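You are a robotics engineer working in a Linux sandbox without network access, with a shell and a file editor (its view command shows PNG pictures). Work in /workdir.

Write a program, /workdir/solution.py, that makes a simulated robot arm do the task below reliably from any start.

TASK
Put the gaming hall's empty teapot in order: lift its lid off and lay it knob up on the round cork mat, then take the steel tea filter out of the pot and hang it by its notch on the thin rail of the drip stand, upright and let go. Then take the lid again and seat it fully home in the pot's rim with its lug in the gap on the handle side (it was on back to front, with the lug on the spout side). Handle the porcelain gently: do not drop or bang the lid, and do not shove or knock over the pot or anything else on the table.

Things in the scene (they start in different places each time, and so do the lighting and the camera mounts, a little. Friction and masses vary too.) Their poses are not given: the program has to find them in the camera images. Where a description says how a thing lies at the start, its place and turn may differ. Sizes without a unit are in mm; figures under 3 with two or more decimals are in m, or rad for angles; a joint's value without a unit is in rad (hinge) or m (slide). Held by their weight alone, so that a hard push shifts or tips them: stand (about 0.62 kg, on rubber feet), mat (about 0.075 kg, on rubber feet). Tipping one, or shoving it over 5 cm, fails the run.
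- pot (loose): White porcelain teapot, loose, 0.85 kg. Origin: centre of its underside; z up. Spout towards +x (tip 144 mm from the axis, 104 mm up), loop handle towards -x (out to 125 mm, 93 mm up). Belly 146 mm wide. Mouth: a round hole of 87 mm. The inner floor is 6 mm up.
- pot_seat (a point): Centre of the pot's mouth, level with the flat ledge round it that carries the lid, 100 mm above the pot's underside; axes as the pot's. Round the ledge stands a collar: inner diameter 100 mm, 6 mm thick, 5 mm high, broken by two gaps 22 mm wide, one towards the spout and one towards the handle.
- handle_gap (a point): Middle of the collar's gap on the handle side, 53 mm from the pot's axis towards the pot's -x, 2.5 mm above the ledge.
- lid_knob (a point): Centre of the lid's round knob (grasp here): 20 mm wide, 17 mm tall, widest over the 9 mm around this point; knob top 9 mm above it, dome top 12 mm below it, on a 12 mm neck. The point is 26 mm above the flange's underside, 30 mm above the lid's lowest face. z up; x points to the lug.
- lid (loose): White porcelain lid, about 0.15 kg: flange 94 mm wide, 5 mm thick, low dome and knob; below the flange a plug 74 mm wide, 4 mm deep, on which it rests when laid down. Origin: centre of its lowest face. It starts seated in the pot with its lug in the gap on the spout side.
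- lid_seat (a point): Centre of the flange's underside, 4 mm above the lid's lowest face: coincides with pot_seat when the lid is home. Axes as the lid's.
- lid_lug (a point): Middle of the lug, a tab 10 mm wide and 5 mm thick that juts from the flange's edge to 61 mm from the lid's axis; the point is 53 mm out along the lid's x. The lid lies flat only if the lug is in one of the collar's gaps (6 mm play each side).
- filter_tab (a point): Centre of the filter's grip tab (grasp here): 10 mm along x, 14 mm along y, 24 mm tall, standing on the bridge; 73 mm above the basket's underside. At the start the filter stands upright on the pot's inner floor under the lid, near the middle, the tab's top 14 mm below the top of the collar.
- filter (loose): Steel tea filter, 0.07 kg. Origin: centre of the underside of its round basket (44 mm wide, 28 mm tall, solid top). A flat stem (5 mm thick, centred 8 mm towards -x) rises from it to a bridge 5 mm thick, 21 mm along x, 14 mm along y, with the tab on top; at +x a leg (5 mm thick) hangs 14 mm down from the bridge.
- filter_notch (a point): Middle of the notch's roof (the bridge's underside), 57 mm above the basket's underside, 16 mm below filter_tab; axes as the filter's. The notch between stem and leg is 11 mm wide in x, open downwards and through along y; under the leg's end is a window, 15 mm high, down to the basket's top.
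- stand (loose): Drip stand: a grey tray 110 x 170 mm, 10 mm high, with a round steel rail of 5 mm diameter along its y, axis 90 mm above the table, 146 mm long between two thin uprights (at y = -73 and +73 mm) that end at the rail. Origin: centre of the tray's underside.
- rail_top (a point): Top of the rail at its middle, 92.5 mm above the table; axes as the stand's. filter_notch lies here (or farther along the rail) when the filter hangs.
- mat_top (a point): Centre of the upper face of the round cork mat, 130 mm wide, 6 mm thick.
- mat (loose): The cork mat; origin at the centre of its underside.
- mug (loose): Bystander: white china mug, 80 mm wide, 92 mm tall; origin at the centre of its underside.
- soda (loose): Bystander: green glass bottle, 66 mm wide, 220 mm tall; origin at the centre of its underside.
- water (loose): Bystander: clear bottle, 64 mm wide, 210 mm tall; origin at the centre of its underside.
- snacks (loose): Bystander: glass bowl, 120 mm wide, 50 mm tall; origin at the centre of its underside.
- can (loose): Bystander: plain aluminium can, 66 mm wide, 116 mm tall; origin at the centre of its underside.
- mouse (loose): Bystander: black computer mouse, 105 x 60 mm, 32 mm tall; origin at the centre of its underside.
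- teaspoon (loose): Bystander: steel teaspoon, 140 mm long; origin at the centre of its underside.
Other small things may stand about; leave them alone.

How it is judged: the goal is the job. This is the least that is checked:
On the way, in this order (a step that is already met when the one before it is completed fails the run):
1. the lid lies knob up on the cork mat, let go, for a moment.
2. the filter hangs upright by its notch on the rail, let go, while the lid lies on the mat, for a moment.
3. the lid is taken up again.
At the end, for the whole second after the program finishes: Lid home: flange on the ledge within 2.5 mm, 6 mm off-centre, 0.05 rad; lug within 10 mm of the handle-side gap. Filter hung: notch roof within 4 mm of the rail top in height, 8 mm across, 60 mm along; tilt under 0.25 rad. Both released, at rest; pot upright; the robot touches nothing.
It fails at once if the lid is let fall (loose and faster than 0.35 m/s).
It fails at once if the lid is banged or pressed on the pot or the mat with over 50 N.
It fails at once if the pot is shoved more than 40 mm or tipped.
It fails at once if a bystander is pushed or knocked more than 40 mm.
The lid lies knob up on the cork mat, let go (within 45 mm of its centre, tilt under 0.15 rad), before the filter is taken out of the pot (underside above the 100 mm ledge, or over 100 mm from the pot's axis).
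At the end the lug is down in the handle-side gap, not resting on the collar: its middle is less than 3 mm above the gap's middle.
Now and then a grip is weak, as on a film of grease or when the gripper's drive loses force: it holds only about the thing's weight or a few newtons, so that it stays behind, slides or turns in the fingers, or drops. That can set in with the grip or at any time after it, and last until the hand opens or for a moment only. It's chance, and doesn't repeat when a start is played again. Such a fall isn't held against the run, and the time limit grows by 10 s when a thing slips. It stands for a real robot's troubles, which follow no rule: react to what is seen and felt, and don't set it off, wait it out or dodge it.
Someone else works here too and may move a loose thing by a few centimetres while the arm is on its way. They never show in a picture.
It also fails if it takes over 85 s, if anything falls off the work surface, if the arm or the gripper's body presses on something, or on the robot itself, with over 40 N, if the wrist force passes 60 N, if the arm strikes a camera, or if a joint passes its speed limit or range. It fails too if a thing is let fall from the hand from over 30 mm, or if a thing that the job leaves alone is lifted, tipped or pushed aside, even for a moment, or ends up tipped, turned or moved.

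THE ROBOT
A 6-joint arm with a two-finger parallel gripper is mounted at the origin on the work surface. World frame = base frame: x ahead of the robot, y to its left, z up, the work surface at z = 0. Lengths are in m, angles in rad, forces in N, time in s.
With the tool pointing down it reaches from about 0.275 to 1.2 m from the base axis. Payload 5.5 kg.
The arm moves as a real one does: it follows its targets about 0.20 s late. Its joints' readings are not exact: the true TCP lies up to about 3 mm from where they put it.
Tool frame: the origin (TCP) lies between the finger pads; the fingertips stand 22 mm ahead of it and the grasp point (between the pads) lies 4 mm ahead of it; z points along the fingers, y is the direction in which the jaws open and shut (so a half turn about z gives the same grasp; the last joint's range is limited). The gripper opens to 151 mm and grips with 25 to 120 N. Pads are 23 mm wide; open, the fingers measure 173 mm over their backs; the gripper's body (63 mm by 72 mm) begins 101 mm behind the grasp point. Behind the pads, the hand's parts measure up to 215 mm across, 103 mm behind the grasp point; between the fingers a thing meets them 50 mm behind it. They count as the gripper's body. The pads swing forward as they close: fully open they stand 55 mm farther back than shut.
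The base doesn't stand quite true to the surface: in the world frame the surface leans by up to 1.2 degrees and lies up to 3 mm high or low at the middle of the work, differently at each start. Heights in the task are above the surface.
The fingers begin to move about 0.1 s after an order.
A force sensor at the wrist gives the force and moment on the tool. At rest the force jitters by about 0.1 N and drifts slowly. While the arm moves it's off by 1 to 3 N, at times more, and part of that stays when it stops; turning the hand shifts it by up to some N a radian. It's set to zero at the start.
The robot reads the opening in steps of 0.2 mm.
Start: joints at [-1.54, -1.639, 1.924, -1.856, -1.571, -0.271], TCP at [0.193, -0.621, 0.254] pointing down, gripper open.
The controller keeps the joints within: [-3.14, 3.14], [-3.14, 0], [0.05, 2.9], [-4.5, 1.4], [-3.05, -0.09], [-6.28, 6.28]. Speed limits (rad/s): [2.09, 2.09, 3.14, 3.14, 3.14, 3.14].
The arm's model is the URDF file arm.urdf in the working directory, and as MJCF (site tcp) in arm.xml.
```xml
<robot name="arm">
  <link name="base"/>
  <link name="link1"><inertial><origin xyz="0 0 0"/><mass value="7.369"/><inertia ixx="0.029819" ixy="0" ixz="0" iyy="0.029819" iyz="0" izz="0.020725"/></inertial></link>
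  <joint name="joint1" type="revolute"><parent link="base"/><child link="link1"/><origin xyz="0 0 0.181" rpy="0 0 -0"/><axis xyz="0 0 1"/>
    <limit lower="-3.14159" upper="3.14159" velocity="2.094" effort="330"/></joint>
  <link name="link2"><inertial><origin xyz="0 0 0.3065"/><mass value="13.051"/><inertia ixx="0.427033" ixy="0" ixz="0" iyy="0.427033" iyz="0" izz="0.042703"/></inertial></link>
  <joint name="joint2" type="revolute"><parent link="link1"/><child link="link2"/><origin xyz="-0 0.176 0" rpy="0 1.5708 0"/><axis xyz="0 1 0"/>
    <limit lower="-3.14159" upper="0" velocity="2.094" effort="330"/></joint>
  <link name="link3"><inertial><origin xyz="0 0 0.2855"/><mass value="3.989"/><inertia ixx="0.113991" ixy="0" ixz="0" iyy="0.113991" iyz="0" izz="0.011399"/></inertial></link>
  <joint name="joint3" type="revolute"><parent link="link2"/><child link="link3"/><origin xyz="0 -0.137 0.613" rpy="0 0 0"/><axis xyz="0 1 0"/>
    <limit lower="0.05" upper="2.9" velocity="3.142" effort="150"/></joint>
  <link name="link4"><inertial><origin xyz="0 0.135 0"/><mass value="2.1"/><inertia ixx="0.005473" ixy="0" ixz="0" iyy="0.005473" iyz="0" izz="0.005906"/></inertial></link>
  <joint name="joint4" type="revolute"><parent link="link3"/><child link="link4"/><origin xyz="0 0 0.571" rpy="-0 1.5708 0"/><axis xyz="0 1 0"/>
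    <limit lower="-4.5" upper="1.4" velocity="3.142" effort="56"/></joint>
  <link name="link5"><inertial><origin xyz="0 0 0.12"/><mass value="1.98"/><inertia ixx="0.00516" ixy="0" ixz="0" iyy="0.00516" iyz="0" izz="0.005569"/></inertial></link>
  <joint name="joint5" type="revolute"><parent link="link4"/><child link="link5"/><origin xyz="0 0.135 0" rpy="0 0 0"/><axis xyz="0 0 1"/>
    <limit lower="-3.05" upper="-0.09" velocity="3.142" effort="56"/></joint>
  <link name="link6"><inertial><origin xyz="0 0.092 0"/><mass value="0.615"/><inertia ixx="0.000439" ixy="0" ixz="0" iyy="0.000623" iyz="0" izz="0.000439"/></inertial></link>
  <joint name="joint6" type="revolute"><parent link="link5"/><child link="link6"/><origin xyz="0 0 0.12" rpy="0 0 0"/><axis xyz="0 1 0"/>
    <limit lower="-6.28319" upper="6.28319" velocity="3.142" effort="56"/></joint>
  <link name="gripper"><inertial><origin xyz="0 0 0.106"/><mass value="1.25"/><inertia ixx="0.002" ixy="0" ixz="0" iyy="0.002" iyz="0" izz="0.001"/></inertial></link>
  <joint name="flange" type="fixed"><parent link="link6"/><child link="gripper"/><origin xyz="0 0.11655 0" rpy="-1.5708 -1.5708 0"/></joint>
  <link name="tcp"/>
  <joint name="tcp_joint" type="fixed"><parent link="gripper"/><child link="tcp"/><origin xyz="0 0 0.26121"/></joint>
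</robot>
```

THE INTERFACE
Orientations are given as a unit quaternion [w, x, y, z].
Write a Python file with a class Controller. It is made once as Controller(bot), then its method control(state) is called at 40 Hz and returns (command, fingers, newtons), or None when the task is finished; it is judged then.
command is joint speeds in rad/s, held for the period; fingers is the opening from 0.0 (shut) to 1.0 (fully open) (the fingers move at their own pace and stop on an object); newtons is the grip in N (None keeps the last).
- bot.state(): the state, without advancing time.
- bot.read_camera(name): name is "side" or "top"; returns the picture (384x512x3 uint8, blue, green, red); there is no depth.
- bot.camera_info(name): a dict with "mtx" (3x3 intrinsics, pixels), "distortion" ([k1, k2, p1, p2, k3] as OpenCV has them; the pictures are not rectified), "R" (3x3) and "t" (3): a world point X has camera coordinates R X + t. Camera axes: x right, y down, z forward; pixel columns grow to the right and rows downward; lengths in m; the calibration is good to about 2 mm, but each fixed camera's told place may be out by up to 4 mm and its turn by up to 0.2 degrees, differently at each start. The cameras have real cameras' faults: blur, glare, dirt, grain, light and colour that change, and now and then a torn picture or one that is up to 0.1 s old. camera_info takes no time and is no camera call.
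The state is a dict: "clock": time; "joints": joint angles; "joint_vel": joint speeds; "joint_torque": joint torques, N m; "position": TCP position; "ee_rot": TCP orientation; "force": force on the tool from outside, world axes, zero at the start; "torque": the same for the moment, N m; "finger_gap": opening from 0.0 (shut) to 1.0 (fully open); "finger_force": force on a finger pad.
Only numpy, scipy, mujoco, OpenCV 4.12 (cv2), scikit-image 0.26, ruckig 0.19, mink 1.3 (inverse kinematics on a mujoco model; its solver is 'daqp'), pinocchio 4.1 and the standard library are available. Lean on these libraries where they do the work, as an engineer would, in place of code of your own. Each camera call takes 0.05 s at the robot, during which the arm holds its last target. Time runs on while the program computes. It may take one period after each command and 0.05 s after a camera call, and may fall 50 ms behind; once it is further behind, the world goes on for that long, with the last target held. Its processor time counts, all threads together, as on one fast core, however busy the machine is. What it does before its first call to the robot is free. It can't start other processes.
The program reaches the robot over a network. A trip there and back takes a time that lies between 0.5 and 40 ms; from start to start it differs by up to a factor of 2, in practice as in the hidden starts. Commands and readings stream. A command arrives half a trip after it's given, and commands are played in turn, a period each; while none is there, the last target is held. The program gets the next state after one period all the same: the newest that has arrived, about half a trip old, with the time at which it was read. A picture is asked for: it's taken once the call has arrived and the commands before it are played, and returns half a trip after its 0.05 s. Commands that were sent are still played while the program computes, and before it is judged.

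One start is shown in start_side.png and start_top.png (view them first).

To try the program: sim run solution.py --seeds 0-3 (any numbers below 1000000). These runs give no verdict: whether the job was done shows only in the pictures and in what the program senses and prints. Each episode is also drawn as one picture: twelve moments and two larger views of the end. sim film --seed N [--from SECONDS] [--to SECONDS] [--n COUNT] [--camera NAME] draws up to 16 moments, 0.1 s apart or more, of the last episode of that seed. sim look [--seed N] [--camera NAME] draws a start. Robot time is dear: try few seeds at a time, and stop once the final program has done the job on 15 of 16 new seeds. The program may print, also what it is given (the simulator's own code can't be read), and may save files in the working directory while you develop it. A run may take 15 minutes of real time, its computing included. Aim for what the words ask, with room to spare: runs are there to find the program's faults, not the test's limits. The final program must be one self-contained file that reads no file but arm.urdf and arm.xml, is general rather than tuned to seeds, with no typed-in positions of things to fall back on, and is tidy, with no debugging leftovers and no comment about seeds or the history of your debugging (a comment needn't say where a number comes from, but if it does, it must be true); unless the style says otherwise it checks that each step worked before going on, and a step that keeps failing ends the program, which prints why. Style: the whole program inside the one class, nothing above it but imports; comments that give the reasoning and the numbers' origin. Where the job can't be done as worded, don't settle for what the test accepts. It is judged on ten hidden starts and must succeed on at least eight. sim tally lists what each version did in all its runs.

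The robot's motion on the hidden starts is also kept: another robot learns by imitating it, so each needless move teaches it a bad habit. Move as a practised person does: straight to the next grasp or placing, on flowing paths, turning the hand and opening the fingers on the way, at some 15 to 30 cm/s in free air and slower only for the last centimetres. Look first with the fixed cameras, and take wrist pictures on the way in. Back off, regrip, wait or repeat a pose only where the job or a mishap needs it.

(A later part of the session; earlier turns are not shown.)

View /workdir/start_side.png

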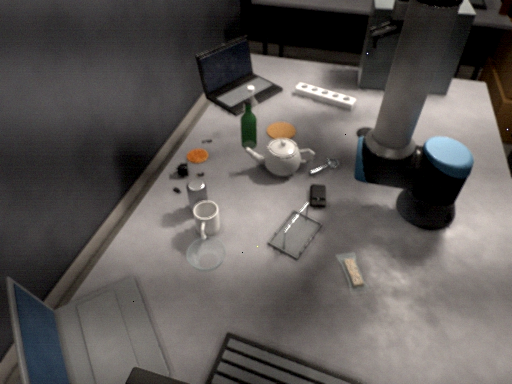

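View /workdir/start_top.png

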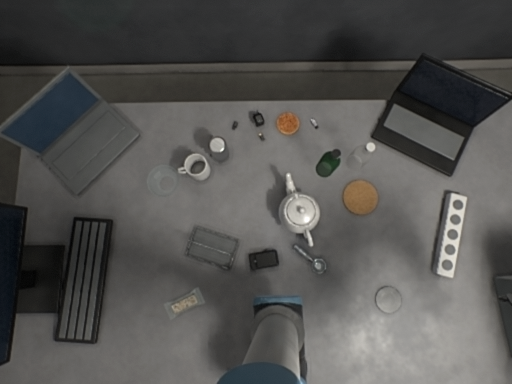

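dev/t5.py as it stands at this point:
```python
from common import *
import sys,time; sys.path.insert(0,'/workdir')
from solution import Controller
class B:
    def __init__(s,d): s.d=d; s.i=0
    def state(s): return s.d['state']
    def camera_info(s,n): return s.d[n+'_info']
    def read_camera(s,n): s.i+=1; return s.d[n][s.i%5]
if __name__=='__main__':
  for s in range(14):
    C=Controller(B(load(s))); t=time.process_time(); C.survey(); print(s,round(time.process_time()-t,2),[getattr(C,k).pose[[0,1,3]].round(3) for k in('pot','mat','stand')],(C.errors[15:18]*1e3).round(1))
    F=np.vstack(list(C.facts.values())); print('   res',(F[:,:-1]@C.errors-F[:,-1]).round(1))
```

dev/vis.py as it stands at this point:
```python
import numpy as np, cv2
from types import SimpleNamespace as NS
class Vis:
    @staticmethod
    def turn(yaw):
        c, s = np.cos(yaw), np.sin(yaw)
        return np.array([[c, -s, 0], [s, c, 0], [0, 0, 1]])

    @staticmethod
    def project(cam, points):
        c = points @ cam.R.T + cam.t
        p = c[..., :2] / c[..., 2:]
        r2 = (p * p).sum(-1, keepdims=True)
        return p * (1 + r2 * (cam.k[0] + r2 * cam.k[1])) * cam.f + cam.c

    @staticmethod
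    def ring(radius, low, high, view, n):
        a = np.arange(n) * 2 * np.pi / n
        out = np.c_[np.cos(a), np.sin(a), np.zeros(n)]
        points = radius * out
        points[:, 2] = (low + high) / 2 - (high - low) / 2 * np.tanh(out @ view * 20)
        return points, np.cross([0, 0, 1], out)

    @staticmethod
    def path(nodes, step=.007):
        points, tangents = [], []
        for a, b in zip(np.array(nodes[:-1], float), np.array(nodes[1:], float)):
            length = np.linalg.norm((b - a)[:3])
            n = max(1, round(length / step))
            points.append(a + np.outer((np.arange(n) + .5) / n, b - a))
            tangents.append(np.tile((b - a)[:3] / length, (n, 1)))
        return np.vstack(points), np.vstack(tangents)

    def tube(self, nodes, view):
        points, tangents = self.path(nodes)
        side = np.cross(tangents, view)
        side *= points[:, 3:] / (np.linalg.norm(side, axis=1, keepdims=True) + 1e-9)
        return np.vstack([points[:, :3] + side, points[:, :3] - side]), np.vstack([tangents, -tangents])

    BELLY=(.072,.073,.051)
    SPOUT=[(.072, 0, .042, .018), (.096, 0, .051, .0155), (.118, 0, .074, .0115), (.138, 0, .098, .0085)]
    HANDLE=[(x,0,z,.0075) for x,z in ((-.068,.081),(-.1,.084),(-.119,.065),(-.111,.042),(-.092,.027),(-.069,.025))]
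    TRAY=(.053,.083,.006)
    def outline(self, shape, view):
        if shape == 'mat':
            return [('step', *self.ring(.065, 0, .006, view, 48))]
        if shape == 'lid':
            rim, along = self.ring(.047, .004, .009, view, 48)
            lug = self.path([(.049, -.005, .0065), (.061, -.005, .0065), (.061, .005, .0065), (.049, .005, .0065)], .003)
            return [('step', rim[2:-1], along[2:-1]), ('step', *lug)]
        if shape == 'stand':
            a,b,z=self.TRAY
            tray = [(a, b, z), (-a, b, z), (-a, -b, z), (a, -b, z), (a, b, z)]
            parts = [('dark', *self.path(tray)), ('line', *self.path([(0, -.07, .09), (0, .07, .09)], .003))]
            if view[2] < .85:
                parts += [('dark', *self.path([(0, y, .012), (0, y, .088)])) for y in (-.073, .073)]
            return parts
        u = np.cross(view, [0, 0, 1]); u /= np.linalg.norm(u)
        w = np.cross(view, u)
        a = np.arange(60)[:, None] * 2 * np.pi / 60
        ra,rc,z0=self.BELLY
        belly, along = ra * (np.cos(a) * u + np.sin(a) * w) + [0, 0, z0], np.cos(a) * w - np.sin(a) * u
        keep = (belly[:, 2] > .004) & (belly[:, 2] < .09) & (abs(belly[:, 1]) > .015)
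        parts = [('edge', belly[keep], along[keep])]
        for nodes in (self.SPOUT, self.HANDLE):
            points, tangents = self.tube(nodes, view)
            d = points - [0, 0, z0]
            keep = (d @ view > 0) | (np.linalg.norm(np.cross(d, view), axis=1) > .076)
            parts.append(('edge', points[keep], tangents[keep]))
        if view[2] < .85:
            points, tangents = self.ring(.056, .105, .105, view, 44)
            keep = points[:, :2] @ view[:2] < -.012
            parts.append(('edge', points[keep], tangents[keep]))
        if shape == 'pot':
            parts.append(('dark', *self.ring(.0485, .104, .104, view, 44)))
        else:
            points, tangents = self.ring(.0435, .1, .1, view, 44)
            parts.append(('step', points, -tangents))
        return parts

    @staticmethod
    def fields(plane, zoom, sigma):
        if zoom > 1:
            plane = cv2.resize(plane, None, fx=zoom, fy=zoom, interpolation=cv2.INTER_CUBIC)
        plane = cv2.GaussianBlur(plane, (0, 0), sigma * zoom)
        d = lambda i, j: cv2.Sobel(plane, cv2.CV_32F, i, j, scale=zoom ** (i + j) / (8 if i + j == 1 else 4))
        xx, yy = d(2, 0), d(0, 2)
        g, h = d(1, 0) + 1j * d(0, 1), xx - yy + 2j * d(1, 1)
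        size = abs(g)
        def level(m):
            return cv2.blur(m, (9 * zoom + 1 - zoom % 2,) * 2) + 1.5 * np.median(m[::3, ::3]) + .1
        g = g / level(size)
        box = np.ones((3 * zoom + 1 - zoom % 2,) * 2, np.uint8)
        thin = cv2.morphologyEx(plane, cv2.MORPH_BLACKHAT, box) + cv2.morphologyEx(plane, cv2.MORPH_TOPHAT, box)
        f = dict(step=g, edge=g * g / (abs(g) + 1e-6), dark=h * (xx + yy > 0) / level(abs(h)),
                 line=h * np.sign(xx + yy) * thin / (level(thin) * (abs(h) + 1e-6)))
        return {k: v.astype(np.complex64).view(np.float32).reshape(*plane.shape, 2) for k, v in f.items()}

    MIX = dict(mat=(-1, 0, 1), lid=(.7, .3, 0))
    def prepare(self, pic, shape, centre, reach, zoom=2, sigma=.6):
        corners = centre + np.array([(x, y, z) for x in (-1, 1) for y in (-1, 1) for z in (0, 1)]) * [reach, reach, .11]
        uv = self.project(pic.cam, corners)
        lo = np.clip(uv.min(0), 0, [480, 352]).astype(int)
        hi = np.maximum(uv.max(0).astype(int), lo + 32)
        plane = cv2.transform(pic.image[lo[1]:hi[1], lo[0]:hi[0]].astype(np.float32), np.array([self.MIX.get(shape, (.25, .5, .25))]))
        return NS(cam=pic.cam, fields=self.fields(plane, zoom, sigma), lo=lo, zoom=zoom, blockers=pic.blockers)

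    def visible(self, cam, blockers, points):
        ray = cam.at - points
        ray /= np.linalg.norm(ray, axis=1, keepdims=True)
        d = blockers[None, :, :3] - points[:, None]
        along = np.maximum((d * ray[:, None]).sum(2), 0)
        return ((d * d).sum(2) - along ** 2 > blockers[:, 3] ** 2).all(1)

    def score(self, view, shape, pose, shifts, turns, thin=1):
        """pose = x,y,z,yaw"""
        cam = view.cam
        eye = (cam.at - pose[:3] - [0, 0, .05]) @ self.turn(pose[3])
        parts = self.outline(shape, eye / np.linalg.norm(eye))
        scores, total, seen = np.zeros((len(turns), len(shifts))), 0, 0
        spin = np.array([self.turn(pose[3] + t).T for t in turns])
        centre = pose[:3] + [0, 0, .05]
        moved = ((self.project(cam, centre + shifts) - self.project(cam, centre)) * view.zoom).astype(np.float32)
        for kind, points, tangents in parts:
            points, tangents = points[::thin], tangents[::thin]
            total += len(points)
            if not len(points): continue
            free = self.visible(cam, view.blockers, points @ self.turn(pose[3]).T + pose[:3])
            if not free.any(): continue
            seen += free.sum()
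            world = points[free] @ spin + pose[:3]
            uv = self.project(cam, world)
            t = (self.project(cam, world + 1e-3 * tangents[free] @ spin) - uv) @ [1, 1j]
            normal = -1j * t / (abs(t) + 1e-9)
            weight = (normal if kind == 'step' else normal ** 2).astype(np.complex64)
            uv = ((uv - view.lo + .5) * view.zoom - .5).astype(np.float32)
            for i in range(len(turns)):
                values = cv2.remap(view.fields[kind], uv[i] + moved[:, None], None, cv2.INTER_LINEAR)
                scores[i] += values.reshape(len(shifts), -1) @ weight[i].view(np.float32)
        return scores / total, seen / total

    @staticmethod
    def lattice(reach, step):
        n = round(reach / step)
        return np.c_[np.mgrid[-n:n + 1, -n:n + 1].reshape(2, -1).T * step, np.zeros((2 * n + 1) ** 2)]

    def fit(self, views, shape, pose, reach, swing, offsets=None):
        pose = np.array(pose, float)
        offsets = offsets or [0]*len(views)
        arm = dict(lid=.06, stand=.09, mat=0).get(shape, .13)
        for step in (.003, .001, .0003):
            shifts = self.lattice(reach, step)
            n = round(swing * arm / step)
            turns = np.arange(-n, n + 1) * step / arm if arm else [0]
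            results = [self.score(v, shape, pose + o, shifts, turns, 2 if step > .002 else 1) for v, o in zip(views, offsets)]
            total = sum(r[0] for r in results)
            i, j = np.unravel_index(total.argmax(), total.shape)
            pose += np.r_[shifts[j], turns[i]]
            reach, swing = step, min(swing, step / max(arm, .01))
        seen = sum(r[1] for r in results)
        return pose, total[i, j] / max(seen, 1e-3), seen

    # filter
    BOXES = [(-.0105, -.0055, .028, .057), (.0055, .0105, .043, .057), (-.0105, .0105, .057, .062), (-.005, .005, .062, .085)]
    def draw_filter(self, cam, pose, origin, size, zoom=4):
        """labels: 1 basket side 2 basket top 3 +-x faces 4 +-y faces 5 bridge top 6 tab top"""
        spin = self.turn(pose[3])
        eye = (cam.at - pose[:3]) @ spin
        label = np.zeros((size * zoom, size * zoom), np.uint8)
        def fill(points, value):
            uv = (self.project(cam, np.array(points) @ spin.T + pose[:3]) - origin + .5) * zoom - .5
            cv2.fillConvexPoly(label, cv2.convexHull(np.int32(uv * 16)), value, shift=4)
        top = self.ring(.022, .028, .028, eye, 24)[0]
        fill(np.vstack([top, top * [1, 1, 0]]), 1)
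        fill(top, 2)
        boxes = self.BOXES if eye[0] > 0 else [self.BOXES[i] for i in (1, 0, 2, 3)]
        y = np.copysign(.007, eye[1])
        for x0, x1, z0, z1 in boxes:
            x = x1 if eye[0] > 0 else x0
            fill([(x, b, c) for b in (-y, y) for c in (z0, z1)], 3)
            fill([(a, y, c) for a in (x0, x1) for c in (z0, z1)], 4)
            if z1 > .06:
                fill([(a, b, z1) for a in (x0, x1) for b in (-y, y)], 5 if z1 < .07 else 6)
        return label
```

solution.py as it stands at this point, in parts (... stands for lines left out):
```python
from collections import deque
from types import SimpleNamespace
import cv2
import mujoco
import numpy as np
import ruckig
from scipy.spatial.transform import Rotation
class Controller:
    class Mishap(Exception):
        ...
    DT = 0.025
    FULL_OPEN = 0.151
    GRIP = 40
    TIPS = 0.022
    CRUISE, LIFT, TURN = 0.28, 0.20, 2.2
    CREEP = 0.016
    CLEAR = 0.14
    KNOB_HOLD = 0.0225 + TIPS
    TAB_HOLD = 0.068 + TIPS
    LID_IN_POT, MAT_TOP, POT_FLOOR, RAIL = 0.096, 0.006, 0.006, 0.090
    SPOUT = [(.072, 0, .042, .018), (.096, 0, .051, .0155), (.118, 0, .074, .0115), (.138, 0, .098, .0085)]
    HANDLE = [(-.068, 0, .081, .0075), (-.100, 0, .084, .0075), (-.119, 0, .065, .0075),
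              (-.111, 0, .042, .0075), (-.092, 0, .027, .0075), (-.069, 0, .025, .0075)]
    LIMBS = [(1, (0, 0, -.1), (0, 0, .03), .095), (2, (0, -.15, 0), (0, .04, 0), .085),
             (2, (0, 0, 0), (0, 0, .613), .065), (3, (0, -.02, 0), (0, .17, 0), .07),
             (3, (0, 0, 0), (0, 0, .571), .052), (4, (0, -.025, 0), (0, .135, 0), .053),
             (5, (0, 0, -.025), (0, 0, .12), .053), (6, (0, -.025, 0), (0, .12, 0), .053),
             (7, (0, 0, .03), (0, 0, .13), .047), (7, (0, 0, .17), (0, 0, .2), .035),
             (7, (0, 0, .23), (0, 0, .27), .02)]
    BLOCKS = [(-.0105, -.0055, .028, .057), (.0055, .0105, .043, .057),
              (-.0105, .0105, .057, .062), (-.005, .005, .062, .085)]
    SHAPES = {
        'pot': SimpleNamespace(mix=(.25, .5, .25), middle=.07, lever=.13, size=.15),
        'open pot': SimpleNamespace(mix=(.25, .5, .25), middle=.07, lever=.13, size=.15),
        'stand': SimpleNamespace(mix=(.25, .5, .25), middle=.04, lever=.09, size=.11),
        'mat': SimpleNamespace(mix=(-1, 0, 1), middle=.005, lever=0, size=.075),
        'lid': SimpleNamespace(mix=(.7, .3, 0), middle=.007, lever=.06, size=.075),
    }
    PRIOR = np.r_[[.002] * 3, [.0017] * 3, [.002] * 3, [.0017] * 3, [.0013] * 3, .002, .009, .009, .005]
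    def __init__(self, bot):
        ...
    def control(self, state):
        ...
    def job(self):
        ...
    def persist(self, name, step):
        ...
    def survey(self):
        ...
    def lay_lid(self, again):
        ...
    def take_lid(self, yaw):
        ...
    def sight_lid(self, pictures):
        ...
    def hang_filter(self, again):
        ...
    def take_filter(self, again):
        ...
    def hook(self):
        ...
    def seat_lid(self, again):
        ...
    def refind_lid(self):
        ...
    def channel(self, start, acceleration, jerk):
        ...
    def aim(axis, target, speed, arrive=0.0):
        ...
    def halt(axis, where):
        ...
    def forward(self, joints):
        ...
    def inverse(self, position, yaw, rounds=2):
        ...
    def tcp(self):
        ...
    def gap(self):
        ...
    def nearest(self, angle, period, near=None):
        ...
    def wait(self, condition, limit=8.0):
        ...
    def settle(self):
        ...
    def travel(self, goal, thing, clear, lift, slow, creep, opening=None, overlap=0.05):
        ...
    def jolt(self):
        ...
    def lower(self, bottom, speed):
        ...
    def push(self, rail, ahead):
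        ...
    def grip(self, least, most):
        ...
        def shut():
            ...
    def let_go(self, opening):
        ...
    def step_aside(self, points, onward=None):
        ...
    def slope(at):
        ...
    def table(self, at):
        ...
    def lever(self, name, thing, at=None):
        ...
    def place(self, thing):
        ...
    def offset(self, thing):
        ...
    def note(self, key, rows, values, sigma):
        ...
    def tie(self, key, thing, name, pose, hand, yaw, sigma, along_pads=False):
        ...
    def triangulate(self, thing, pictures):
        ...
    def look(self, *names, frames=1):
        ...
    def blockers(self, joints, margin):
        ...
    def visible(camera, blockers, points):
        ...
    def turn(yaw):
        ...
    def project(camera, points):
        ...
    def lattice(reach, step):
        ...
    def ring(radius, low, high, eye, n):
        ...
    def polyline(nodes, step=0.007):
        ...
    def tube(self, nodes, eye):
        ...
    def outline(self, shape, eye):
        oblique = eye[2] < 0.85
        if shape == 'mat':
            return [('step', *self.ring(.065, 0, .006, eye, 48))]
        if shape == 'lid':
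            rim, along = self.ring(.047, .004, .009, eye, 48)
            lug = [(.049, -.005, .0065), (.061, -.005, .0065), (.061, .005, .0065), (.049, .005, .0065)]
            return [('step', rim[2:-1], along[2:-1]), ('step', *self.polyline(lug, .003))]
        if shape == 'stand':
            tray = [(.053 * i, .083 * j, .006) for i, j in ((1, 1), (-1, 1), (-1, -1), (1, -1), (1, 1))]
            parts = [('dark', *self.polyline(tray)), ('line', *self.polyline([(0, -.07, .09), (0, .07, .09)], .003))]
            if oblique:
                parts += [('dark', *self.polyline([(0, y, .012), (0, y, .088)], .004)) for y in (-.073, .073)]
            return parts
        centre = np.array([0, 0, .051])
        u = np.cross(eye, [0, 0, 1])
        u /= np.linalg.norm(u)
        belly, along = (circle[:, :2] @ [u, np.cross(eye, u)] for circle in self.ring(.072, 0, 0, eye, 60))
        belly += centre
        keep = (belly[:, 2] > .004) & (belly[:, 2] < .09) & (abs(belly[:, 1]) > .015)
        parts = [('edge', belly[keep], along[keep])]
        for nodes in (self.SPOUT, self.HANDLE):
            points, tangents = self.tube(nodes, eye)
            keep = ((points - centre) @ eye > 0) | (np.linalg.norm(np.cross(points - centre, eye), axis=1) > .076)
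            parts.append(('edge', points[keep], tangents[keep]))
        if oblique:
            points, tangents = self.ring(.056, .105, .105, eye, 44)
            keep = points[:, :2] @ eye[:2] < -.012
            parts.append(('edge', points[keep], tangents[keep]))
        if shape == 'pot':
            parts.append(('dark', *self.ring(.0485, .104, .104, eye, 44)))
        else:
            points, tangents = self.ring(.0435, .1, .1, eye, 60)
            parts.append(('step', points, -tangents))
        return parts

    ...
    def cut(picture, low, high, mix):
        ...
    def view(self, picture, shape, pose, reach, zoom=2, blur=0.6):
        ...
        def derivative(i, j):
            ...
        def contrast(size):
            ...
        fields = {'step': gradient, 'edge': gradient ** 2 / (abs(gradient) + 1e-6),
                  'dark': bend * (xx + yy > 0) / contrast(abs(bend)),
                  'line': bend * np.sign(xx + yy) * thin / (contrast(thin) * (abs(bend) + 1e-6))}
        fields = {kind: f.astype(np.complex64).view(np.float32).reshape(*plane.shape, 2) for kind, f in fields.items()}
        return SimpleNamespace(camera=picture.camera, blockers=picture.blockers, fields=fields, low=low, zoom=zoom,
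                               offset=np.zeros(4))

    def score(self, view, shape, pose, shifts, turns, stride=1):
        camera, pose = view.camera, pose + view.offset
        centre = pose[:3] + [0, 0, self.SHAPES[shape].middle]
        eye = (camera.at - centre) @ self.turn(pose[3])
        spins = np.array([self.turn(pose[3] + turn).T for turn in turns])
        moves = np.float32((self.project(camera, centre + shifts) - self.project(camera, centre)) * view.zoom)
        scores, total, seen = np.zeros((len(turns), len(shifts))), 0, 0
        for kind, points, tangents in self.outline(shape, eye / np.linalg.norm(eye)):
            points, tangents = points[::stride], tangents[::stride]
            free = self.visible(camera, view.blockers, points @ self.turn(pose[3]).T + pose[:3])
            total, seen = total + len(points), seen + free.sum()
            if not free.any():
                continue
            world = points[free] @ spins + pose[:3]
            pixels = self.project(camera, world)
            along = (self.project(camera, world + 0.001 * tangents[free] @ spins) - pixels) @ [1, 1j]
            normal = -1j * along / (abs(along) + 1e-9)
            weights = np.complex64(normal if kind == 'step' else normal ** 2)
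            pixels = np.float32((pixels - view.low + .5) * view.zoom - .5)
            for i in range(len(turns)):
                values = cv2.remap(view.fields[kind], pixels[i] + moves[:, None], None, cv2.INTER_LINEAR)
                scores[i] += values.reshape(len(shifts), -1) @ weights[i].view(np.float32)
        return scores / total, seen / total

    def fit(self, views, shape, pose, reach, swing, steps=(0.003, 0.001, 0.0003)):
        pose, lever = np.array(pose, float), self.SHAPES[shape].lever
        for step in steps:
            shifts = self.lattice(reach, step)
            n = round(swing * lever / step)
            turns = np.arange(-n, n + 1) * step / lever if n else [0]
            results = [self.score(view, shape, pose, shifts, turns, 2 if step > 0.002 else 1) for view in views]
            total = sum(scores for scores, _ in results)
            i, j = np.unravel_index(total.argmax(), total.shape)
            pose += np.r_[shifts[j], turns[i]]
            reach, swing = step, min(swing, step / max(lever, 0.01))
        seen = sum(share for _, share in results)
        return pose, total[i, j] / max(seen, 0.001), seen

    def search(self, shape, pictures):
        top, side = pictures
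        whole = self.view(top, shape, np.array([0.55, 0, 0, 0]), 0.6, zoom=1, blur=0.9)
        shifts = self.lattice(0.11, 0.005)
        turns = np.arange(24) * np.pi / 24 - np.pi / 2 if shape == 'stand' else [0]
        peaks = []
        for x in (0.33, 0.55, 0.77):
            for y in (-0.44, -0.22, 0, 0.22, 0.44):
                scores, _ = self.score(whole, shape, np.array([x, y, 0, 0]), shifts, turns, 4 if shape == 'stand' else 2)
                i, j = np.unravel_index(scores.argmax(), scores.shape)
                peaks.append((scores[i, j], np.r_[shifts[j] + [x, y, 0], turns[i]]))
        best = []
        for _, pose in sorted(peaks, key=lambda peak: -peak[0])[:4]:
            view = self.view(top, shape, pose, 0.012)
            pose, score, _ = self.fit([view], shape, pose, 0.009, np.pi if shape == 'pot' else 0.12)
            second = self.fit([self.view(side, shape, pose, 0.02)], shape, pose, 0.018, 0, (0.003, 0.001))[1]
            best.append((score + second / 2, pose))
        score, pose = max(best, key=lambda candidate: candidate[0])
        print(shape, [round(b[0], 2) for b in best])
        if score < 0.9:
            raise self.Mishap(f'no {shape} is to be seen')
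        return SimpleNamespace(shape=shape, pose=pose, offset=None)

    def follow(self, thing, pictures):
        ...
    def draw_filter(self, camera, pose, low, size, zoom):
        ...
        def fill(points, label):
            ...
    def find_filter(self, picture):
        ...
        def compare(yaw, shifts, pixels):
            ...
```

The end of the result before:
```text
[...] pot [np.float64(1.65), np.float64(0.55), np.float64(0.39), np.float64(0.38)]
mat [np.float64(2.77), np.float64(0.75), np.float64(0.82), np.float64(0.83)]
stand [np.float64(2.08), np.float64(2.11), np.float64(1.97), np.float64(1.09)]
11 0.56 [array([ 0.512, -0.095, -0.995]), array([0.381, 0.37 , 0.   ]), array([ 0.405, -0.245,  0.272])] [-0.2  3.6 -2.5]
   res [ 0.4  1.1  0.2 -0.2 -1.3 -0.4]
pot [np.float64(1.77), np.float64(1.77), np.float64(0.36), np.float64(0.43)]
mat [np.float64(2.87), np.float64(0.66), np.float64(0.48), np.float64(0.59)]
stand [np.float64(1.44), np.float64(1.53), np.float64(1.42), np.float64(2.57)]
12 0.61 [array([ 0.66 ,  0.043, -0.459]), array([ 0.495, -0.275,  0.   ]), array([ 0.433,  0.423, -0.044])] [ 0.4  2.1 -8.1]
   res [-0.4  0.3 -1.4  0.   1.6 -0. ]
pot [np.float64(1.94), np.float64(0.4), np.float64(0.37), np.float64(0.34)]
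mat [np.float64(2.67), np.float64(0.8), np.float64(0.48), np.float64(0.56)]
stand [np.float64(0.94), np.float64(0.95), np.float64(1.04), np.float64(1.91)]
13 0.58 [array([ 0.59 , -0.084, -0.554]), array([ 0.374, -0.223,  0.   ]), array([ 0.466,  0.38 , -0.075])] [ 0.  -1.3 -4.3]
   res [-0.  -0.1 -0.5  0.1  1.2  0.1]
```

```bash
cd /workdir; python - <<'E'
s=open('solution.py').read()
s=s.replace("""            parts = [('dark', *self.polyline(tray)), ('line', *self.polyline([(0, -.07, .09), (0, .07, .09)], .003))]
""","""            parts = [('dark', *self.polyline(tray[i:i + 2])) for i in range(4)]
            parts.append(('line', *self.polyline([(0, -.07, .09), (0, .07, .09)], .004)))
""")
s=s.replace("def score(self, view, shape, pose, shifts, turns, stride=1):","def score(self, view, shape, pose, shifts, turns, stride=1, strict=False):")
s=s.replace("scores, total, seen = np.zeros((len(turns), len(shifts))), 0, 0","sums, counts, total = [], [], 0")
s=s.replace("total, seen = total + len(points), seen + free.sum()","total += len(points)")
s=s.replace("""            for i in range(len(turns)):
                values = cv2.remap(view.fields[kind], pixels[i] + moves[:, None], None, cv2.INTER_LINEAR)
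                scores[i] += values.reshape(len(shifts), -1) @ weights[i].view(np.float32)
        return scores / total, seen / total
""","""            sums.append([cv2.remap(view.fields[kind], at + moves[:, None], None, cv2.INTER_LINEAR).reshape(len(moves), -1)
                         @ weight.view(np.float32) for at, weight in zip(pixels, weights)])
            counts.append(free.sum())
        if not counts:
            return np.zeros((len(turns), len(shifts))), 0
        if strict:
            means = np.maximum(np.array(sums) / np.float32(counts)[:, None, None], 0)
            return 1 / np.mean(1 / (means + 0.3), axis=0) - 0.3, sum(counts) / total
        return np.sum(sums, axis=0) / total, sum(counts) / total
""")
s=s.replace("shifts, turns, 4 if shape == 'stand' else 2)","shifts, turns,\n                                       *((4, True) if shape == 'stand' else (2, False)))")
s=s.replace("""            pose, score, _ = self.fit([view], shape, pose, 0.009, np.pi if shape == 'pot' else 0.12)
            second = self.fit([self.view(side, shape, pose, 0.02)], shape, pose, 0.018, 0, (0.003, 0.001))[1]
            best.append((score + second / 2, pose))
""","""            pose = self.fit([view], shape, pose, 0.009, np.pi if shape == 'pot' else 0.12)[0]
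            first = self.score(view, shape, pose, self.lattice(0.004, 0.001), [0], strict=True)[0].max()
            second = self.score(self.view(side, shape, pose, 0.024), shape, pose, self.lattice(0.024, 0.002), [0], strict=True)[0].max()
            best.append((first + second, pose))
""").replace("[round(b[0], 2) for b in best]","np.round([b[0] for b in best],2), end=' '")
open('solution.py','w').write(s)
E
python dev/t5.py | grep -v res
```

```text
pot [2.27 2.27 0.47 0.53] mat [3.88 1.09 1.09 0.76] stand [2.31 0.23 0.35 0.4 ] 0 0.73 [array([ 0.666, -0.082, -1.002]), array([ 0.539, -0.364,  0.   ]), array([ 0.498,  0.219, -0.287])] [-0.5  4.4  0.5]
pot [2.25 0.53 0.24 0.35] mat [4.5  1.24 0.67 0.83] stand [1.53 0.3  0.42 0.49] 1 0.55 [array([ 0.523, -0.069,  0.464]), array([0.501, 0.372, 0.   ]), array([ 0.4  , -0.229, -0.021])] [ 1.1 -3.5  0. ]
pot [2.05 0.33 0.31 0.32] mat [3.89 1.28 0.8  0.62] stand [2.2  0.36 0.44 0.25] 2 0.54 [array([ 0.636, -0.038, -0.754]), array([ 0.391, -0.392,  0.   ]), array([0.451, 0.221, 0.119])] [-0.9 14.4  0.4]
pot [2.13 2.13 0.35 0.42] mat [3.93 3.84 1.35 0.96] stand [1.63 0.34 0.3  0.28] 3 0.54 [array([ 0.481, -0.102,  0.092]), array([0.527, 0.313, 0.   ]), array([ 0.585, -0.255,  0.412])] [-0.2  1.6 -0.5]
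pot [1.86 1.86 0.31 0.38] mat [3.36 0.93 0.93 0.79] stand [1.99 1.99 0.34 0.43] 4 0.55 [array([ 0.568,  0.112, -0.398]), array([0.526, 0.425, 0.   ]), array([ 0.451, -0.319, -0.113])] [-0.1 -0.4 -0.1]
pot [1.97 1.97 0.48 0.39] mat [4.36 0.76 0.97 0.6 ] stand [2.54 0.54 0.48 0.28] 5 0.57 [array([ 0.657, -0.012,  0.444]), array([0.405, 0.153, 0.   ]), array([ 0.411, -0.179, -0.126])] [-0.4  5.5 22.1]
pot [2.03 0.36 0.41 0.24] mat [3.79 1.02 1.2  0.67] stand [1.95 0.14 0.45 0.68] 6 0.56 [array([ 0.562, -0.008,  0.079]), array([ 0.37 , -0.277,  0.   ]), array([0.475, 0.307, 0.267])] [ 0.   0.6 -7.4]
pot [1.5  1.5  0.5  0.36] mat [4.11 1.1  0.98 1.05] stand [2.63 0.35 0.31 0.29] 7 0.57 [array([ 0.662,  0.002, -0.121]), array([0.571, 0.223, 0.   ]), array([ 0.482, -0.267,  0.064])] [ 0.   5.7 14.6]
pot [1.93 0.34 0.39 0.52] mat [4.03 3.94 0.62 1.17] stand [1.86 1.7  0.45 0.31] 8 0.56 [array([ 0.561, -0.043,  0.075]), array([0.461, 0.191, 0.   ]), array([ 0.353, -0.339, -0.092])] [ 0.9  4.4 -1.2]
pot [1.98 0.29 0.42 0.43] mat [4.19 1.24 3.44 0.64] stand [2.38 2.32 0.42 0.44] 9 0.58 [array([0.531, 0.05 , 0.513]), array([ 0.473, -0.246,  0.   ]), array([0.429, 0.353, 0.254])] [ -1.1   7.5 -12. ]
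pot [2.4  2.4  0.31 0.37] mat [4.13 1.05 0.87 0.91] stand [2.02 0.48 0.27 0.46] 10 0.58 [array([ 0.665, -0.009, -0.464]), array([0.399, 0.394, 0.   ]), array([ 0.57 , -0.188,  0.415])] [-0.9  1.1 22.9]
pot [1.84 0.46 0.38 0.37] mat [3.98 0.79 1.02 1.03] stand [2.3  0.47 0.53 0.44] 11 0.57 [array([ 0.512, -0.095, -0.995]), array([0.381, 0.37 , 0.   ]), array([ 0.405, -0.245,  0.27 ])] [-0.2  3.8 -1.8]
pot [1.99 1.99 0.26 0.47] mat [4.12 0.82 0.57 0.8 ] stand [2.84 2.94 0.46 0.53] 12 0.59 [array([ 0.66 ,  0.043, -0.459]), array([ 0.495, -0.275,  0.   ]), array([ 0.433,  0.423, -0.042])] [ 0.4  2.1 -8.1]
pot [2.44 0.34 0.36 0.36] mat [3.88 1.18 0.59 0.8 ] stand [2.47 0.64 0.39 0.39] 13 0.58 [array([ 0.59 , -0.084, -0.554]), array([ 0.374, -0.223,  0.   ]), array([ 0.465,  0.38 , -0.073])] [ 0.1 -1.6 -3.7]
```

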